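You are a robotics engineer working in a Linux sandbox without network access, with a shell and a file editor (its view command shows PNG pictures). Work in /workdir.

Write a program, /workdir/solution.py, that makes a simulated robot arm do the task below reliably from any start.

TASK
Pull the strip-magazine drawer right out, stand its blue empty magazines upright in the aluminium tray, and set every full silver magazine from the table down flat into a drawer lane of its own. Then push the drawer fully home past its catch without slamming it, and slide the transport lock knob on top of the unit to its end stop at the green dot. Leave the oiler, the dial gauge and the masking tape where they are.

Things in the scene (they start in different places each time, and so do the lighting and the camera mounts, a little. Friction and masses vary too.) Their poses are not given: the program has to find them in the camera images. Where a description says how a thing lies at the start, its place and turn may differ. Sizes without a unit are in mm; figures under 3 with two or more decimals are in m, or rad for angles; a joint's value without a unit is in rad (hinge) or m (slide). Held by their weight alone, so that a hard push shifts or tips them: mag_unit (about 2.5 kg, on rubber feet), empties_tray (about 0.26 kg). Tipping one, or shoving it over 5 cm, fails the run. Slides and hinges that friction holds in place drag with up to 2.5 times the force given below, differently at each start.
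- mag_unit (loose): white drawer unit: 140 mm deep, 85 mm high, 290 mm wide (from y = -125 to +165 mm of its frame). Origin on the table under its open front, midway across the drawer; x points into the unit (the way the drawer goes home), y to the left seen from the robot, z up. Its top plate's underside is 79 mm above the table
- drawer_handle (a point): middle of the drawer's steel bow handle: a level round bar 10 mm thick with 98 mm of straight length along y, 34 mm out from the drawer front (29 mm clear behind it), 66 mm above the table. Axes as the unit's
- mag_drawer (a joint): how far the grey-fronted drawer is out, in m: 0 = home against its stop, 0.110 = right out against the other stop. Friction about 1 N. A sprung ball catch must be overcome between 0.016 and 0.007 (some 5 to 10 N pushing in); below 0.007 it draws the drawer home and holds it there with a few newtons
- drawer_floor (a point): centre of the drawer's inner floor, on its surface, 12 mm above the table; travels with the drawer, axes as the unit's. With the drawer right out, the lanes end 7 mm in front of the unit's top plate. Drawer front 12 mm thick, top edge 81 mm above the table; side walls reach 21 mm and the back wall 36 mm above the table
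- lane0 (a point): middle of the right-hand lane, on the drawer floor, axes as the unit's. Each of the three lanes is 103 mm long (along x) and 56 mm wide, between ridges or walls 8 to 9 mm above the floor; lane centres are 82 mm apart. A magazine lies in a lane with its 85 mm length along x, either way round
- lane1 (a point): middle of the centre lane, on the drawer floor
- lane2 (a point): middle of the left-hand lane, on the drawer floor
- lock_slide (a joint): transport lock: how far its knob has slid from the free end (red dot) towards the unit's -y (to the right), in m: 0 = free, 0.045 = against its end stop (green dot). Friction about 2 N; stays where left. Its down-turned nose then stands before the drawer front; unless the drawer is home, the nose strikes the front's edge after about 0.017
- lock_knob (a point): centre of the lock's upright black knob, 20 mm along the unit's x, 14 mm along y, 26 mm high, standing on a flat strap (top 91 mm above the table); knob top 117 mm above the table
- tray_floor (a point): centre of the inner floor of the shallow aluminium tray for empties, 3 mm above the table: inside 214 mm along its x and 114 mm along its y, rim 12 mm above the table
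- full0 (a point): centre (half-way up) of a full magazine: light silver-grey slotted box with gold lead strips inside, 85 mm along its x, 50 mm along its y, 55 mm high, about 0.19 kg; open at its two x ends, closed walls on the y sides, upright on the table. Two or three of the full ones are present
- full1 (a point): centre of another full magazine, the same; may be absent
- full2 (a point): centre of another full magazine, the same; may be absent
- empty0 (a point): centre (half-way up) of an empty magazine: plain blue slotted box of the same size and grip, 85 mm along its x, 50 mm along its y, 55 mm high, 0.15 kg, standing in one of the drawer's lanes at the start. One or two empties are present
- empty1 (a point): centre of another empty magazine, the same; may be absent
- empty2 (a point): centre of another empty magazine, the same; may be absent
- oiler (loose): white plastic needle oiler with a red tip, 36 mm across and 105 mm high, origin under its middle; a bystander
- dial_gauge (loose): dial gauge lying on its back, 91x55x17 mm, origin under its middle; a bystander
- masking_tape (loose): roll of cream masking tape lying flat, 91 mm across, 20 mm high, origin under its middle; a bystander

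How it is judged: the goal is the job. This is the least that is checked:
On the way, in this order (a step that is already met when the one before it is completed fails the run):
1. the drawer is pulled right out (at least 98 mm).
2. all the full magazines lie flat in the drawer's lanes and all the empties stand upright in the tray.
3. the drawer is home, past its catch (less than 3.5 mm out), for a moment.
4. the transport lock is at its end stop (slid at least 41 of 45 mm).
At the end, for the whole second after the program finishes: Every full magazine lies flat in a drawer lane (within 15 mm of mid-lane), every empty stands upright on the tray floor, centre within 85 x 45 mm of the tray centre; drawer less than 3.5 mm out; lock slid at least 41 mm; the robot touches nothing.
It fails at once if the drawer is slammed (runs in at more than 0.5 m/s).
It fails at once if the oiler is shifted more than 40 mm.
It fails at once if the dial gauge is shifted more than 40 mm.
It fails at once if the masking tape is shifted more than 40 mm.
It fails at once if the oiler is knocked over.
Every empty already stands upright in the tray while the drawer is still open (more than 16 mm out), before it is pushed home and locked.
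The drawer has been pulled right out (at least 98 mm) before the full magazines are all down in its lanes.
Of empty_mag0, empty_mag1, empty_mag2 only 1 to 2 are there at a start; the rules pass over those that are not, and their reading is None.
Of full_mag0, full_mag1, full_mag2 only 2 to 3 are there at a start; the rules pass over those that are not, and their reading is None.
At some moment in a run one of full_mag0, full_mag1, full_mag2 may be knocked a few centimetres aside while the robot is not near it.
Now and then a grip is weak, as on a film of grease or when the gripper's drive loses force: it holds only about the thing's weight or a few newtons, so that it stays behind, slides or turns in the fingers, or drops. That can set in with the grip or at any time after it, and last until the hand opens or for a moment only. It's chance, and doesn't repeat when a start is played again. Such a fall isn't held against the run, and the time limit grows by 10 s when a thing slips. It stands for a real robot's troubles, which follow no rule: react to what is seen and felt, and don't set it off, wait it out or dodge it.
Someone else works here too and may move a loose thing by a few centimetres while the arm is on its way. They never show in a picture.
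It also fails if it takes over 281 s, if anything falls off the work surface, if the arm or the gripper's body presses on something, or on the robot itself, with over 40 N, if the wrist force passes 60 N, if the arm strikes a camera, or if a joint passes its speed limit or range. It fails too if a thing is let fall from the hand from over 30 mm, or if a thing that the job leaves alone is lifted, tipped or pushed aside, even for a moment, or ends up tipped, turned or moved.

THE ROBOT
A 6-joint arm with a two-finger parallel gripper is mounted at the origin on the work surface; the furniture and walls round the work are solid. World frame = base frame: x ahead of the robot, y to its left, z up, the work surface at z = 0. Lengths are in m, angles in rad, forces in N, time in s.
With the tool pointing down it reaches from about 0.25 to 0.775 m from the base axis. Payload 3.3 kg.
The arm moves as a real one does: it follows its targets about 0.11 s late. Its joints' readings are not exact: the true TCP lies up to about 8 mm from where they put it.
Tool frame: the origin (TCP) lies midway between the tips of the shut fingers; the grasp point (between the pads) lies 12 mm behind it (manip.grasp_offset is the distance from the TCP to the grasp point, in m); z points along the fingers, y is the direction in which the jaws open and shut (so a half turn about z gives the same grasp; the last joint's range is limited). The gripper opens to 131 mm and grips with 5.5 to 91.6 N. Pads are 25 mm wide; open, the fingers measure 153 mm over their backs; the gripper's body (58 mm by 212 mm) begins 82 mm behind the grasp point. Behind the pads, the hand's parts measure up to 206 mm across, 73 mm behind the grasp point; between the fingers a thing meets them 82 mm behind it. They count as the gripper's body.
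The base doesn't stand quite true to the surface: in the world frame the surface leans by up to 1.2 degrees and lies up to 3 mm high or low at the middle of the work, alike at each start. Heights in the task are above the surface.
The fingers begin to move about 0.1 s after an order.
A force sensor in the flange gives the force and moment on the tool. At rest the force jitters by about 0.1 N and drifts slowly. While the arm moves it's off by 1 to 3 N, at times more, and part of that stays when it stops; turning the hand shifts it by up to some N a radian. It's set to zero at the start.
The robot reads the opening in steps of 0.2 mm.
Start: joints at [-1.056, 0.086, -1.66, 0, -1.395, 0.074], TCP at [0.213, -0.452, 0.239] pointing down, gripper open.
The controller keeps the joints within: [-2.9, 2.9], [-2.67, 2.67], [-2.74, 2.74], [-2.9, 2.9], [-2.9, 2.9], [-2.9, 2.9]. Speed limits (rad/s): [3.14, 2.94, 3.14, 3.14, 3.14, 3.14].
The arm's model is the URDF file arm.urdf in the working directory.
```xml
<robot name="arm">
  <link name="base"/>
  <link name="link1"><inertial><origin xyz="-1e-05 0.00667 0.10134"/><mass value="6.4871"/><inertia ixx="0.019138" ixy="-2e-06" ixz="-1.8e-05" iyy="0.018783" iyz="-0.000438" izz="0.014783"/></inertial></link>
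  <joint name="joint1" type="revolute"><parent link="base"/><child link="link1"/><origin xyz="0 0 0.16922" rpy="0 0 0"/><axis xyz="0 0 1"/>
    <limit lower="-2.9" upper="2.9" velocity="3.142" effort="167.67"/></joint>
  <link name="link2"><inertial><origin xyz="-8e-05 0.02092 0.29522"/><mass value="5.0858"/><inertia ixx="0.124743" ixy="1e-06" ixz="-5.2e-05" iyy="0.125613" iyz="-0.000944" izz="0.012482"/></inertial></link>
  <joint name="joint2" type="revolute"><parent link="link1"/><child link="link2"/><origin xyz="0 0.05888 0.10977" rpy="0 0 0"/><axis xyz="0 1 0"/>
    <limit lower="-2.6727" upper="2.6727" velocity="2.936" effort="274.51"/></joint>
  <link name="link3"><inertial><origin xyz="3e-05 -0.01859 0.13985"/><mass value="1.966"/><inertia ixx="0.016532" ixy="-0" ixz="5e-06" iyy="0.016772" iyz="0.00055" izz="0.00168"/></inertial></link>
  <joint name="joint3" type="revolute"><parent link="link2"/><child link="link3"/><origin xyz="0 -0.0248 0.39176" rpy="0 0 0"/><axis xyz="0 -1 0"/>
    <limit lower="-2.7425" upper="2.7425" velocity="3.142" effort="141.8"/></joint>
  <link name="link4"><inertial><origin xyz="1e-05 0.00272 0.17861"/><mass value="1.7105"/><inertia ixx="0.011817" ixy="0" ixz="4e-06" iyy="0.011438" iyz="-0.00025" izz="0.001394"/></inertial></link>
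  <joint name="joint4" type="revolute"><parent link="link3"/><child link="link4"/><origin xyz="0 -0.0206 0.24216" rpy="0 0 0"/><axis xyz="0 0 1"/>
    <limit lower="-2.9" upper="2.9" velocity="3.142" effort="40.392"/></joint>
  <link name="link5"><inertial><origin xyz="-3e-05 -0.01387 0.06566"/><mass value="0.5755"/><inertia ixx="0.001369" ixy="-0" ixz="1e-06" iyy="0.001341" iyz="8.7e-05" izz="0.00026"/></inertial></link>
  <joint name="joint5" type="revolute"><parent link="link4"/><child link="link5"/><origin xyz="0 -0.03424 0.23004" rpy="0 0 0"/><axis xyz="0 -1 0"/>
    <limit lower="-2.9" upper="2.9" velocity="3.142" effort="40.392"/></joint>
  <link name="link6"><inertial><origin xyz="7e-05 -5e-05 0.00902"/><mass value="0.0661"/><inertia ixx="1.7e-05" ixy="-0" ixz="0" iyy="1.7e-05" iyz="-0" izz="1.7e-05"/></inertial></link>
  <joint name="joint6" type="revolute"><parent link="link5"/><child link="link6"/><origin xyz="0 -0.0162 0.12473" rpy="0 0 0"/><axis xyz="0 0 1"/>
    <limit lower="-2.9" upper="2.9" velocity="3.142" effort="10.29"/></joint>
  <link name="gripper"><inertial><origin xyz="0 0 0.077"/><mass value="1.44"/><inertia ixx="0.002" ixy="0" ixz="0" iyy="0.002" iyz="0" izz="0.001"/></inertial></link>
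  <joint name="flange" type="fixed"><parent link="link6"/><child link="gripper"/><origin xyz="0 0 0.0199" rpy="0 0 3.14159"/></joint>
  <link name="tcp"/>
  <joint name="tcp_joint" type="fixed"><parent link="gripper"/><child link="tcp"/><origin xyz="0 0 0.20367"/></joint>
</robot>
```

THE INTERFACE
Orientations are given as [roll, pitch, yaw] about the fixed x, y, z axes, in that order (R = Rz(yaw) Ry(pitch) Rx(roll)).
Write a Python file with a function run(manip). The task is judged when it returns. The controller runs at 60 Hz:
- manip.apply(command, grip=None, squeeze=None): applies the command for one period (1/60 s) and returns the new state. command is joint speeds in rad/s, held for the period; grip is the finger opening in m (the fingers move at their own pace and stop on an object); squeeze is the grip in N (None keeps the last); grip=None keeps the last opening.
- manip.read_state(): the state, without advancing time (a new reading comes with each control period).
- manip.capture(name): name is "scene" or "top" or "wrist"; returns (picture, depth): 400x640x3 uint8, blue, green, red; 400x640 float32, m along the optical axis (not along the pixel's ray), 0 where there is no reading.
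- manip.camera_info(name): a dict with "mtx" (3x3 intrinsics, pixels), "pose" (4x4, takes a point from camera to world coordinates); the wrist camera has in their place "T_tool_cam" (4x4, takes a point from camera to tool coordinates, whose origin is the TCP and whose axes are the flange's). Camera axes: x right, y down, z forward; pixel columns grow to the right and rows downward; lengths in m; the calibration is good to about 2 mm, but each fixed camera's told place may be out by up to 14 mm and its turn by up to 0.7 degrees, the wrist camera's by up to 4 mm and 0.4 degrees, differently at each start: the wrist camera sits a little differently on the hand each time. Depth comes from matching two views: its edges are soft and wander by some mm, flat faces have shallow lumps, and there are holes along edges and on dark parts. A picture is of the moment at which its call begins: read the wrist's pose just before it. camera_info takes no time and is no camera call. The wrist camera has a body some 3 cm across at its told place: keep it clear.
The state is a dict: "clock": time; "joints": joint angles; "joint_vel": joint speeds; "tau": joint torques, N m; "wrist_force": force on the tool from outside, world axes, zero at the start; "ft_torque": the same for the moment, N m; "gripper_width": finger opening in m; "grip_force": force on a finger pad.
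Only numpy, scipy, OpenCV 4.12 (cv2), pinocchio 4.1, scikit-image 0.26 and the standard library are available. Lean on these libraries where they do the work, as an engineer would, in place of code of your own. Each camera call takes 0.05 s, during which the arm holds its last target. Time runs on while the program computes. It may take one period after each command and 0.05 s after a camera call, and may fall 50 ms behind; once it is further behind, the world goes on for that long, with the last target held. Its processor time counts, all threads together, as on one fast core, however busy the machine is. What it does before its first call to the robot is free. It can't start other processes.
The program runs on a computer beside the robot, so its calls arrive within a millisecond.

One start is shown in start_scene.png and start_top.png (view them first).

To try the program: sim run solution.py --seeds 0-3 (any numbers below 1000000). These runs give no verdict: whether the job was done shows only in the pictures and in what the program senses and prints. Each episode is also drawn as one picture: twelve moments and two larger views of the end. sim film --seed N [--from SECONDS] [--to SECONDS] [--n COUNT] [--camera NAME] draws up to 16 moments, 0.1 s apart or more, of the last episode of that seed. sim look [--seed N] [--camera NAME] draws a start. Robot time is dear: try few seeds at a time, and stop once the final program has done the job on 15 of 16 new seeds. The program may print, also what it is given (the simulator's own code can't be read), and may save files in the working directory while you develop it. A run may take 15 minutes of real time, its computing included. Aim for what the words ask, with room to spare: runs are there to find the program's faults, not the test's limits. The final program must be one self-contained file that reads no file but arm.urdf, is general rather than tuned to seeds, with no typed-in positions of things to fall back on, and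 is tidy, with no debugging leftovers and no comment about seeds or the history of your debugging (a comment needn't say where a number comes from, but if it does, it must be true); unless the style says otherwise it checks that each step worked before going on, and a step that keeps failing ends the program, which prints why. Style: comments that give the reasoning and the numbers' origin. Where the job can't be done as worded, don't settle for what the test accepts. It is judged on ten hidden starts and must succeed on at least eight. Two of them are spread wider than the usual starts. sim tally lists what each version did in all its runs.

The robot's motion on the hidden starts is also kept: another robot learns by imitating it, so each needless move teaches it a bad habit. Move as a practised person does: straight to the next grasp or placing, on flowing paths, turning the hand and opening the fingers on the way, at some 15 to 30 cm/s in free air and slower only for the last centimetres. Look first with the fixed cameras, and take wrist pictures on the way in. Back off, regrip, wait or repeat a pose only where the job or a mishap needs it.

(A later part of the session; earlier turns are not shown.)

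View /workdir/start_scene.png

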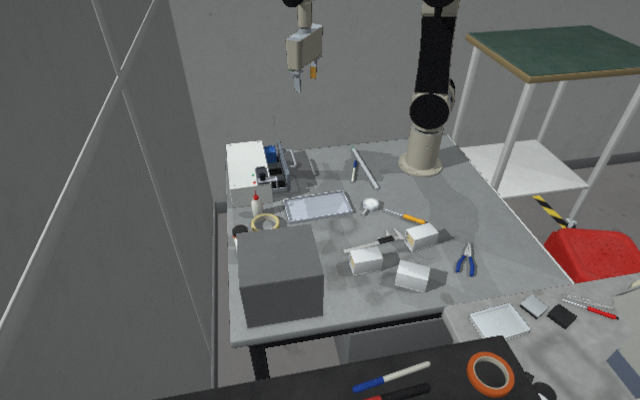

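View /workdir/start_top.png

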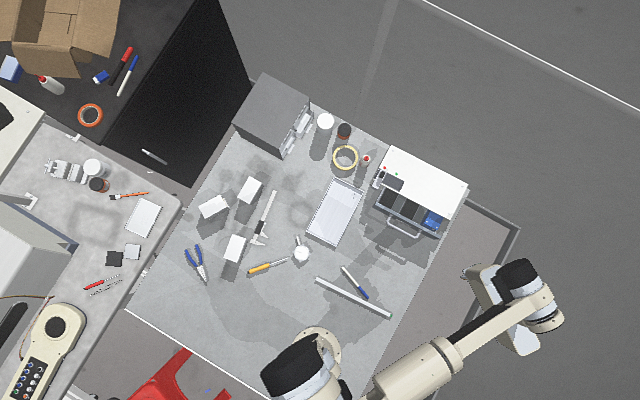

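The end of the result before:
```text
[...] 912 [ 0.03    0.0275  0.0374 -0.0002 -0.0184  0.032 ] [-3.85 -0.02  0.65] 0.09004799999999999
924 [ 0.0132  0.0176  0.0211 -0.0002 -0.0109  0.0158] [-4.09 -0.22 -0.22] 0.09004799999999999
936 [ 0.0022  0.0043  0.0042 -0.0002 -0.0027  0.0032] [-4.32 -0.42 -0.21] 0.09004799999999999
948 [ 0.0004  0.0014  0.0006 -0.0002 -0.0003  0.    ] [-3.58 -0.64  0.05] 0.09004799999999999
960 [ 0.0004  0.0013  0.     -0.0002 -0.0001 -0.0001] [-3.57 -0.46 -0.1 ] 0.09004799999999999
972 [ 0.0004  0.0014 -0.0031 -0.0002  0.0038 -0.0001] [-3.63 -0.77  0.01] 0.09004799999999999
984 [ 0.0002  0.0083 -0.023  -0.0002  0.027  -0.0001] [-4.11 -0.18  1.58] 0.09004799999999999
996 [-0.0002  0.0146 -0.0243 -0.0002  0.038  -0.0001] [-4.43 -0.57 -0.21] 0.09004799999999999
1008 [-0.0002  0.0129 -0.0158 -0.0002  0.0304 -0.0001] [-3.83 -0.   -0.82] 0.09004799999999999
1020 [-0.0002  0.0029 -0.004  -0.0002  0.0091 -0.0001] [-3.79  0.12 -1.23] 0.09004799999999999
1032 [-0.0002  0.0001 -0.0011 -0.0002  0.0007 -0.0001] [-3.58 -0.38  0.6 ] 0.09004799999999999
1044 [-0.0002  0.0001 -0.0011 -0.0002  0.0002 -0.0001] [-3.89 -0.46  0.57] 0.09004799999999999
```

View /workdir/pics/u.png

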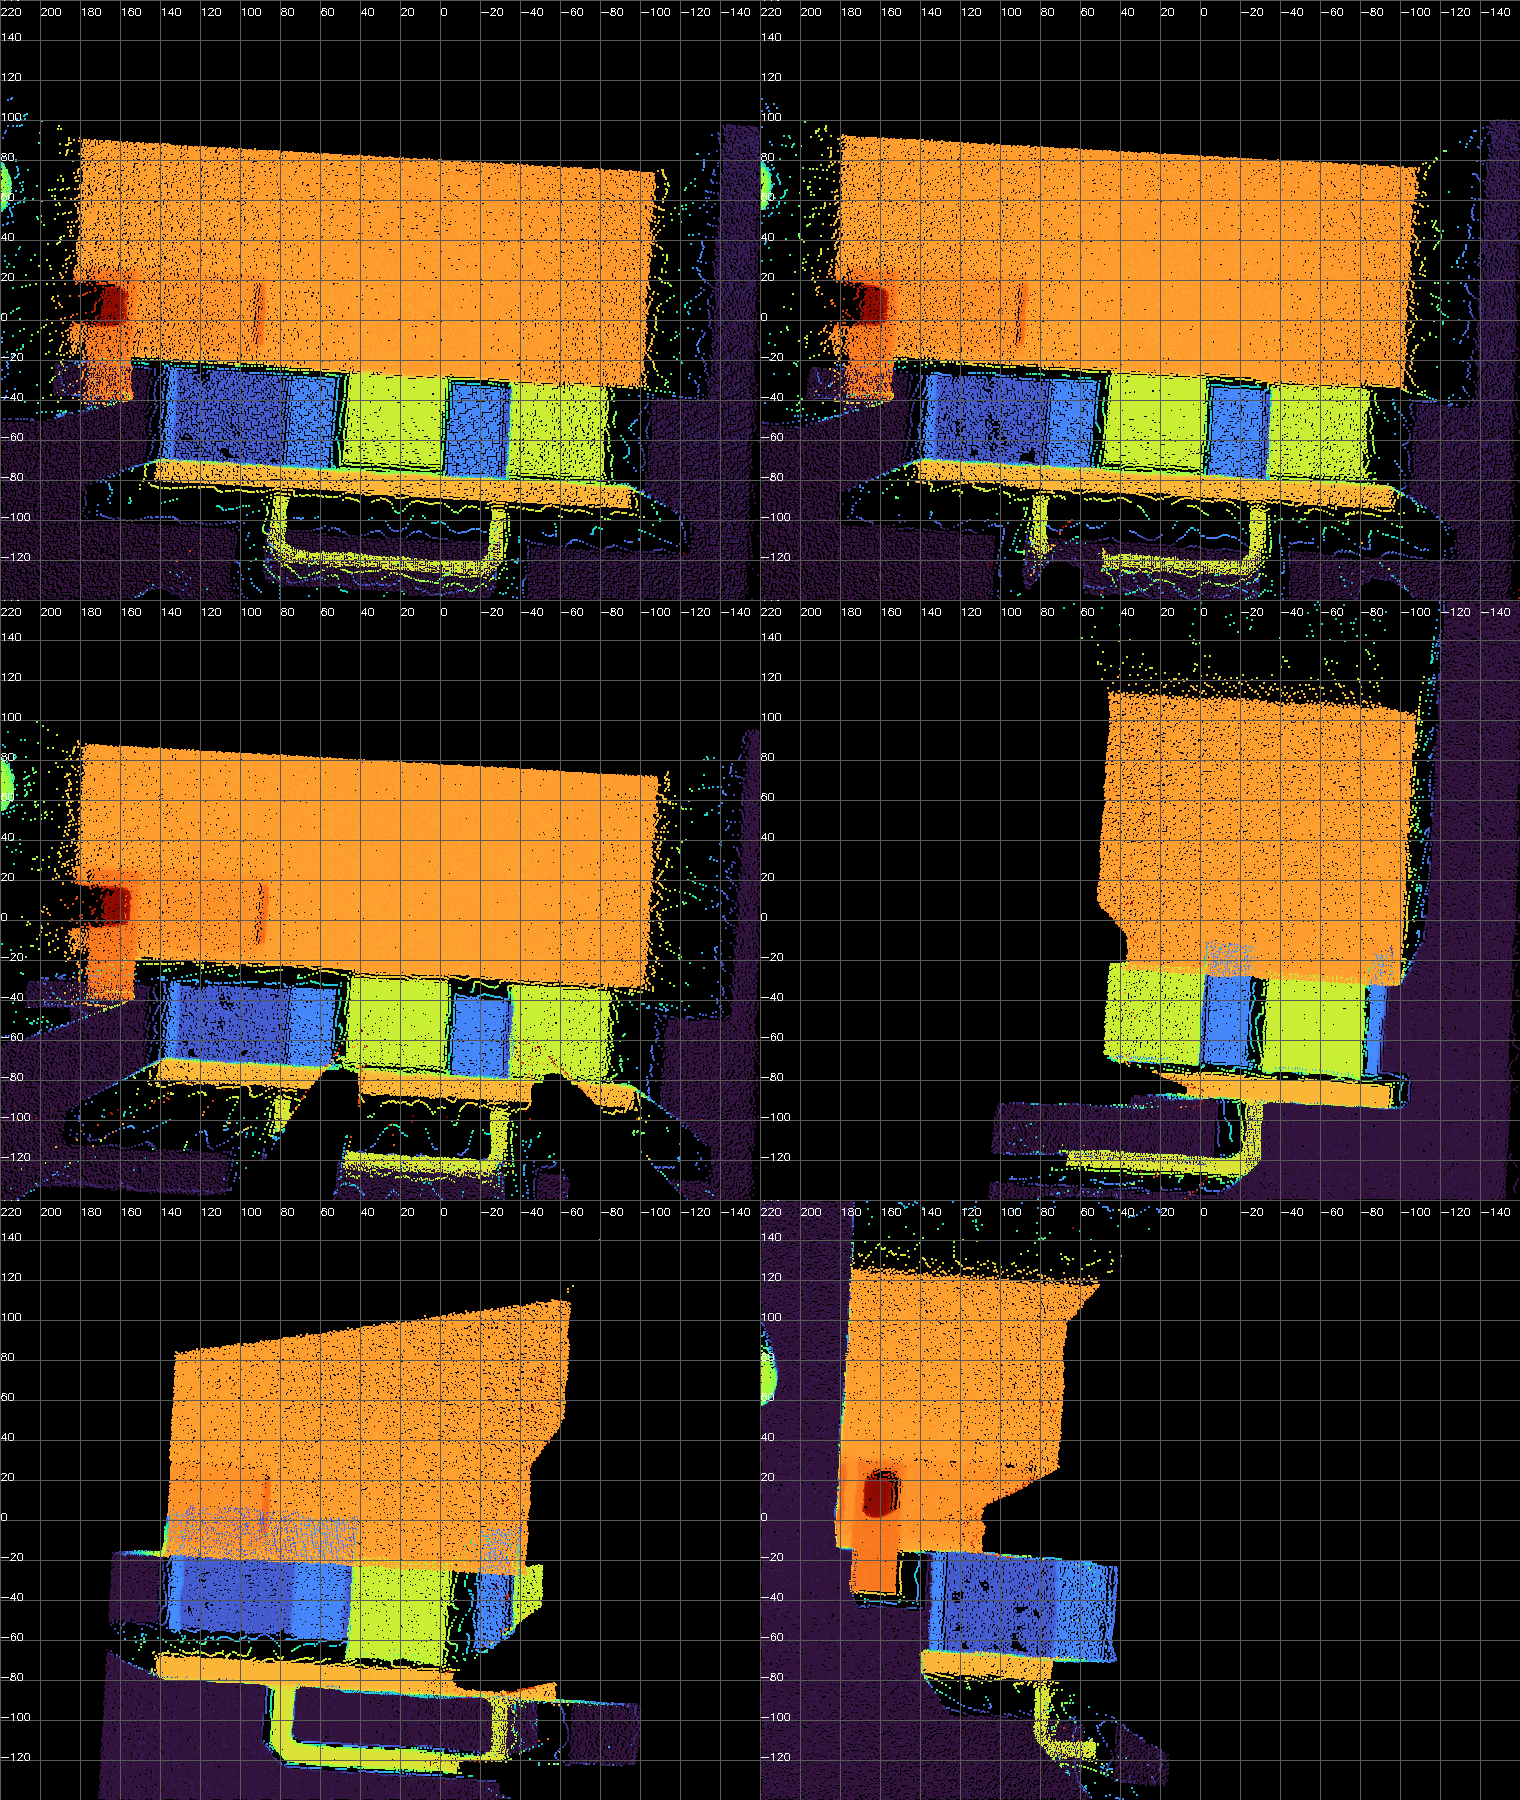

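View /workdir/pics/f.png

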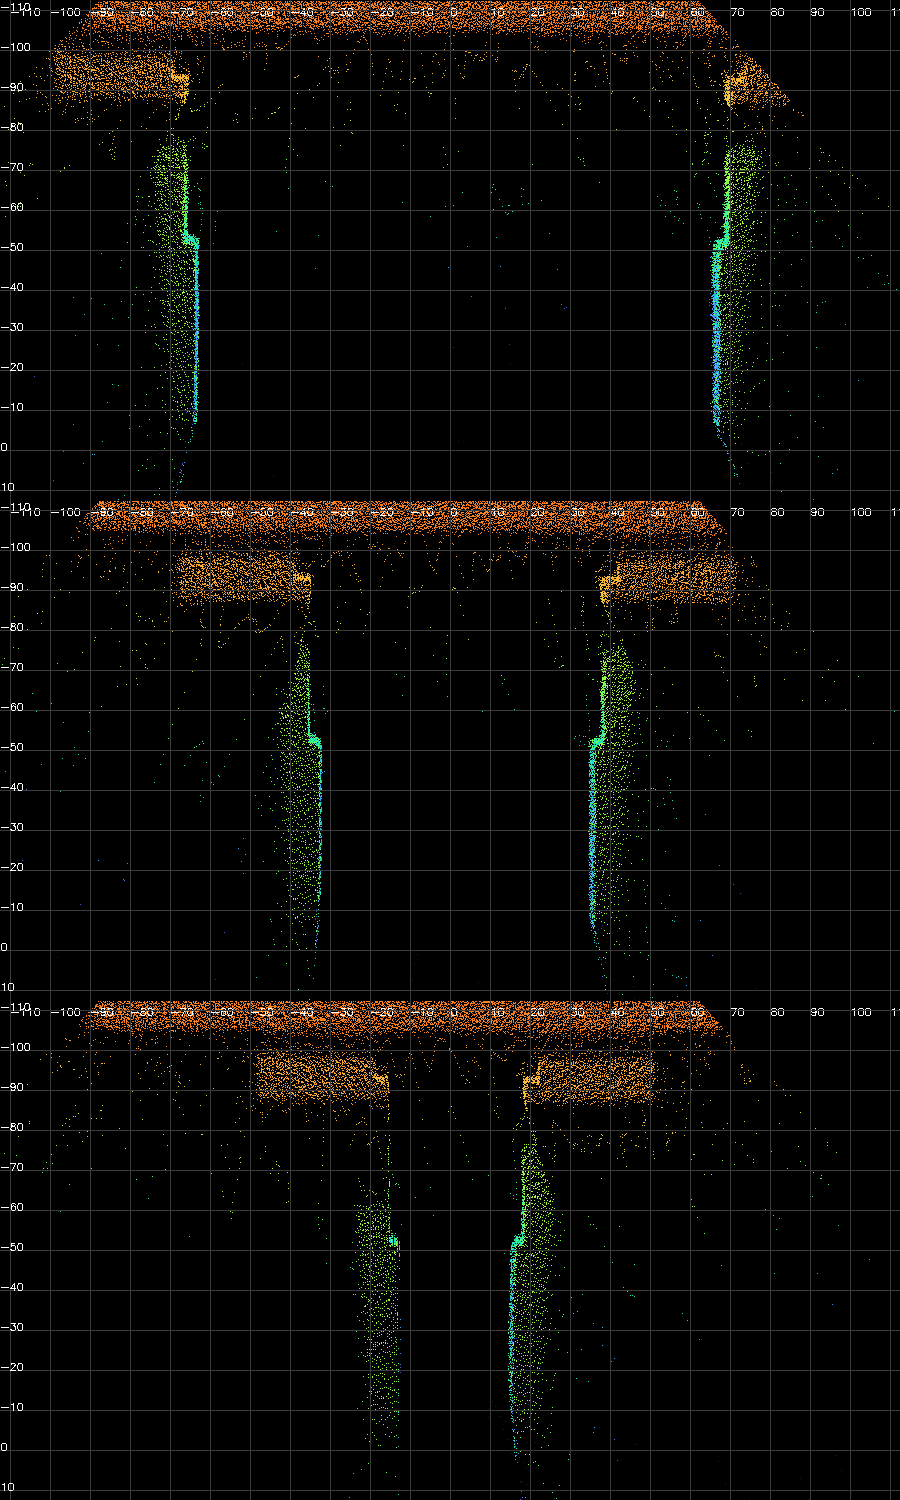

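```bash
cd /workdir; cat > t1.py <<'E'
import numpy as np, pickle, cv2
np.set_printoptions(precision=4,suppress=True,linewidth=150)
def cloud(dep,K,T):
    v,u=np.mgrid[:400,:640]
    P=np.stack([(u-K[0,2])/K[0,0]*dep,(v-K[1,2])/K[1,1]*dep,dep],-1)
    return P@T[:3,:3].T+T[:3,3]
o=[]
for s in range(8):
    d=pickle.load(open(f'data/d{s}.pkl','rb'))
    for n in ('top','scene'):
        im,dep=d[n];P=cloud(dep,d[n+'_info']['mtx'],d[n+'_info']['pose'])
        Q=P[(dep>0)&(np.abs(P[...,2])<.04)&(np.hypot(P[...,0]-.4,P[...,1]-.1)<.35)]
        for t in (.02,.008,.005,.005):
            A=np.c_[Q[:,:2],np.ones(len(Q))];c=np.linalg.lstsq(A,Q[:,2],rcond=None)[0];r=Q[:,2]-A@c;Q=Q[np.abs(r)<t]
        print(n,c,end=' ')
    im,dep=d['wrist'];i=d['wrist_info'];P=cloud(dep,i['mtx'],i['T_tool_cam'])[dep>0]*1000
    w=d['state']['gripper_width']*500
    ys=[np.median(P[(abs(P[:,1]-sg*w)<6)&(abs(P[:,0])<7)&(P[:,2]>-45)&(P[:,2]<-10),1]) for sg in (-1,1)]
    bx=np.median(P[(abs(P[:,1])<40)&(P[:,2]<-110)&(P[:,2]>-135),0])
    fx=np.median(P[(abs(P[:,1])>w+5)&(abs(P[:,1])<w+9)&(P[:,2]<-15)&(P[:,2]>-40)&(abs(P[:,0])<30),0])
    print('\n   pads',np.round([np.mean(ys),ys[1]-ys[0]-2*w,bx,fx],2),i['T_tool_cam'][:3,3],i['mtx'][0])
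d=pickle.load(open('data/ex.pkl','rb'))
t={s[0]:s for s in d['shots']}
a=t['u1'][3];b=t['k'][3]
def z(x,r):
    im,dep=x;im=im[r].copy();dd=dep[r]
    h=cv2.applyColorMap(np.clip((dd-.2)/.16*255,0,255).astype(np.uint8),cv2.COLORMAP_TURBO);h[dd==0]=0
    return np.hstack([cv2.resize(y,None,fx=3,fy=3,interpolation=cv2.INTER_NEAREST) for y in (im,cv2.addWeighted(im,.6,h,.4,0))])
cv2.imwrite('pics/z.png',np.vstack([z(a,np.s_[70:270,20:320]),z(a,np.s_[70:270,280:580]),z(b,np.s_[100:300,240:540])]))
E
python3 t1.py
```

View /workdir/pics/z.png

```text
top [-0.002  -0.019   0.0052] scene [-0.0087 -0.0108  0.0117] 
   pads [ 1.51 -0.13 25.49 10.36] [ 0.069  -0.0119 -0.185 ] [344.9802   0.     322.6072]
top [-0.002  -0.012  -0.0041] scene [ 0.0011 -0.0174 -0.0111] 
   pads [-2.26  0.65 25.87 10.39] [ 0.069  -0.0119 -0.185 ] [344.9802   0.     322.6072]
top [ 0.0031 -0.0155  0.0072] scene [ 0.001  -0.0109 -0.0128] 
   pads [ 1.08 -0.   24.63  9.32] [ 0.069  -0.0119 -0.185 ] [344.9802   0.     322.6072]
top [-0.0048 -0.0288  0.0043] scene [ 0.0043 -0.0256 -0.0023] 
   pads [ 0.55  0.65 27.72 12.31] [ 0.069  -0.0119 -0.185 ] [344.9802   0.     322.6072]
top [-0.0052 -0.0186 -0.0125] scene [-0.008  -0.0227  0.0156] 
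   pads [ 0.38  0.68 28.54 13.15] [ 0.069  -0.0119 -0.185 ] [344.9802   0.     322.6072]
top [-0.0031 -0.02   -0.003 ] scene [-0.0045 -0.0279  0.0102] 
   pads [ 1.47 -0.3  30.42 15.22] [ 0.069  -0.0119 -0.185 ] [344.9802   0.     322.6072]
top [ 0.002  -0.0277  0.0047] scene [ 0.0048 -0.0199  0.0032] 
   pads [ 1.62  0.21 27.43 12.24] [ 0.069  -0.0119 -0.185 ] [344.9802   0.     322.6072]
top [ 0.0093 -0.0197 -0.0038] scene [-0.0078 -0.0156  0.0037] 
   pads [-0.42  0.33 27.64 12.06] [ 0.069  -0.0119 -0.185 ] [344.9802   0.     322.6072]
```

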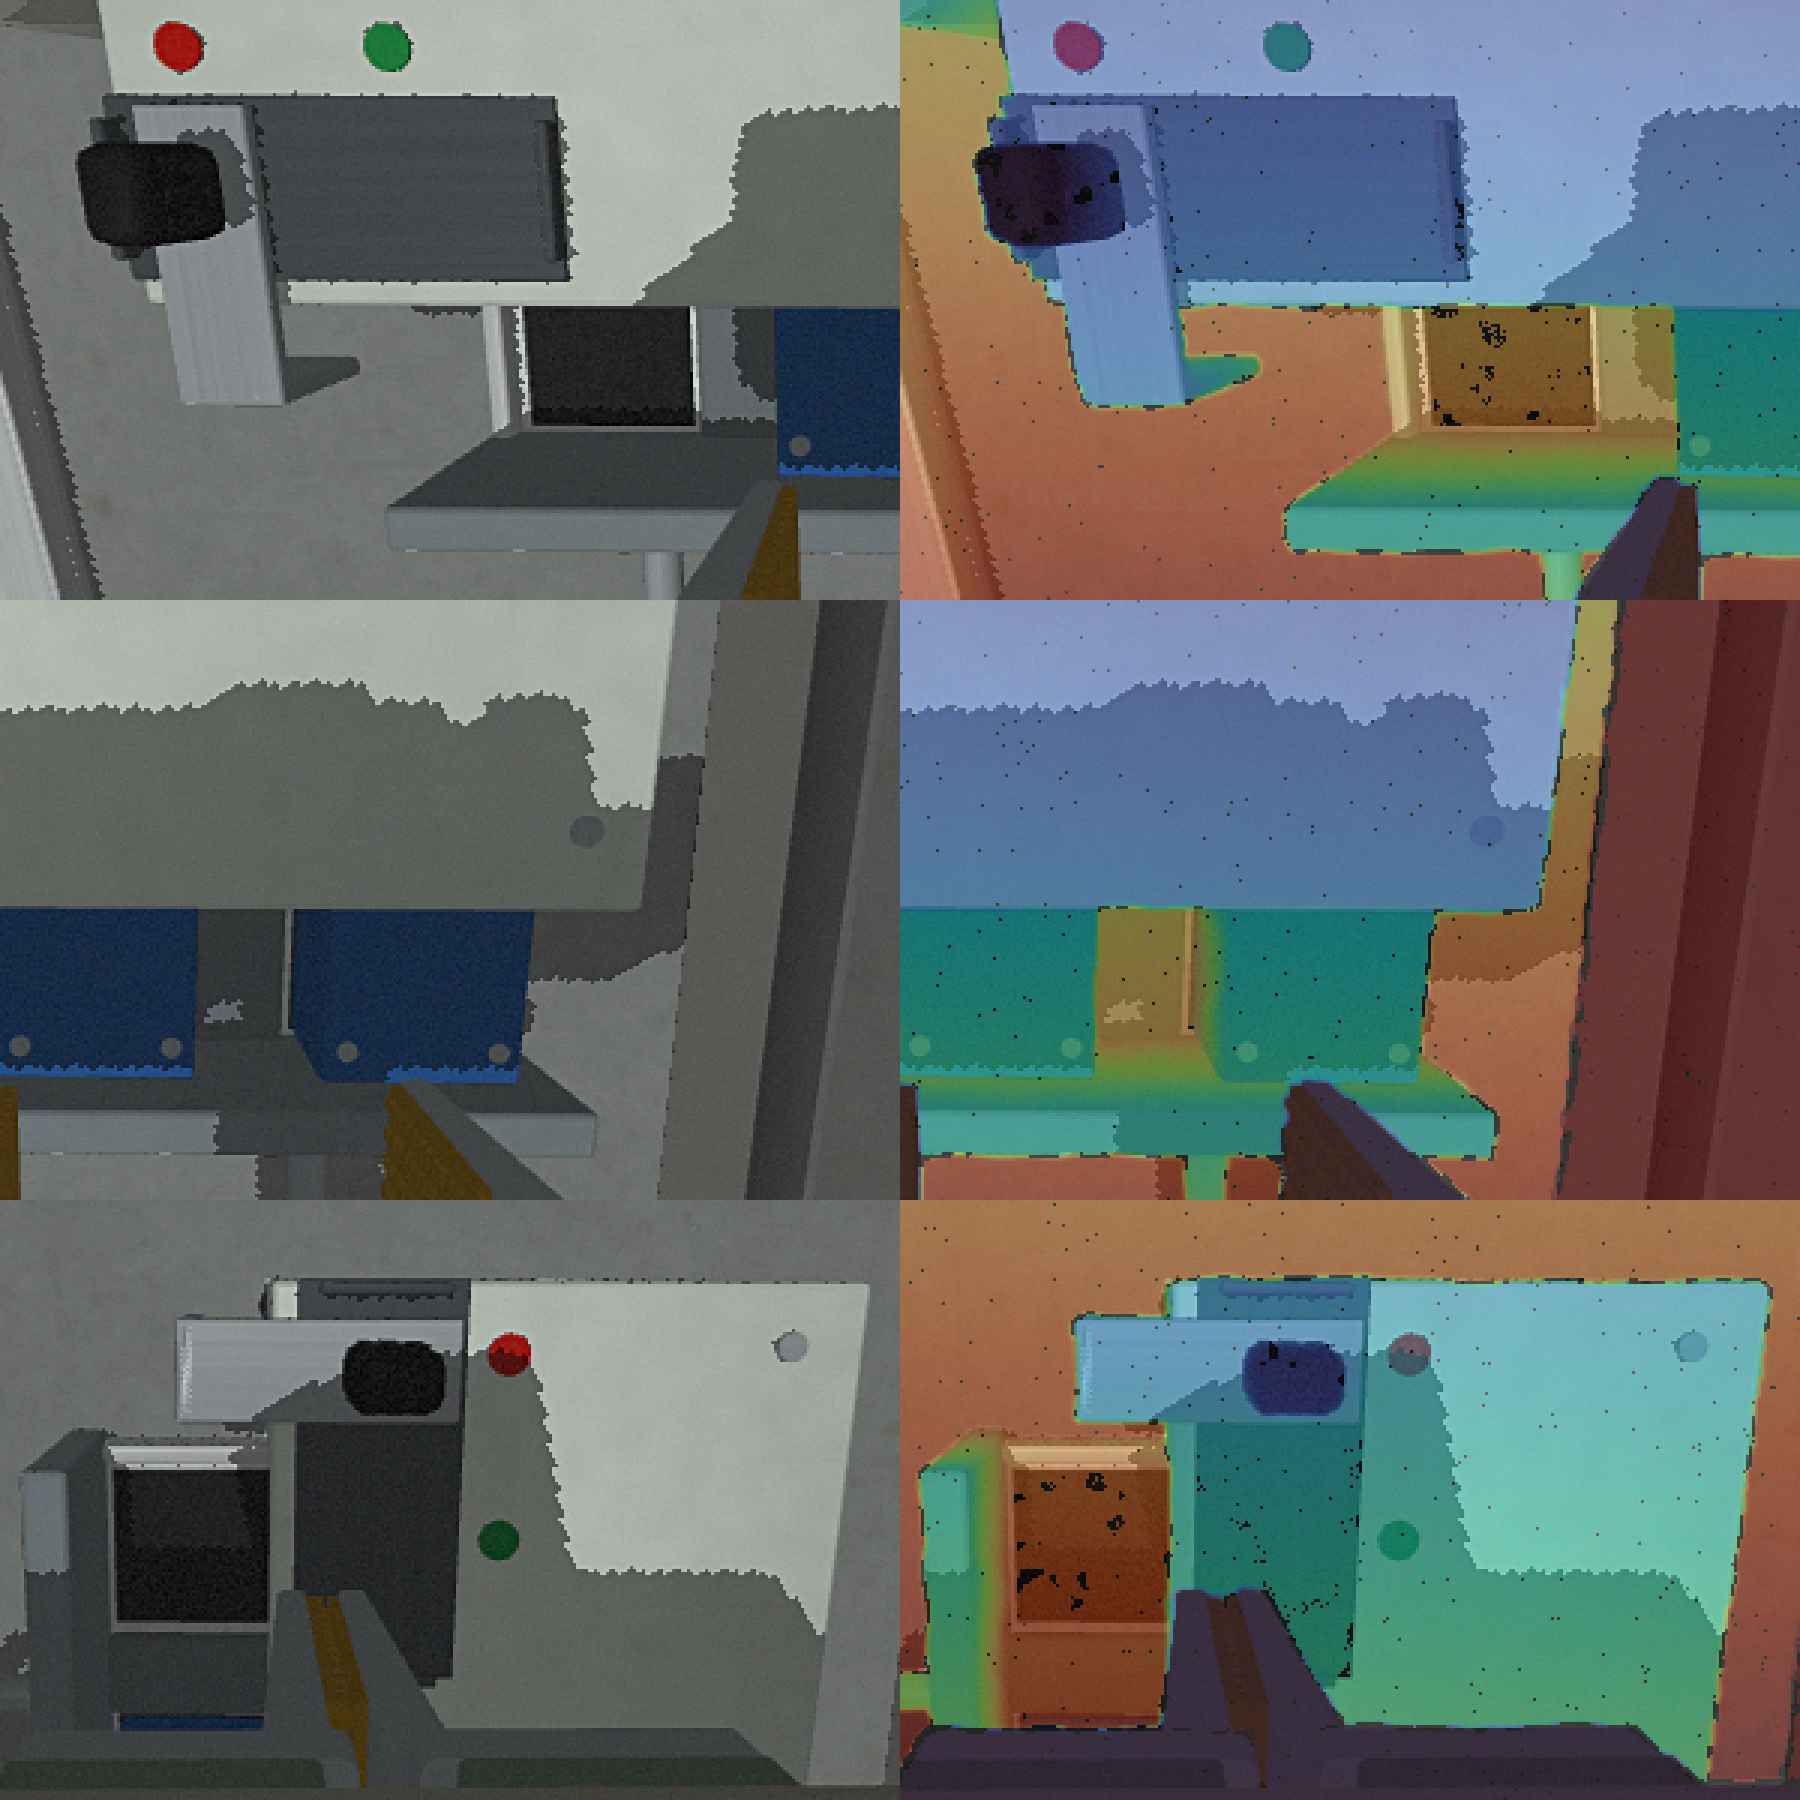

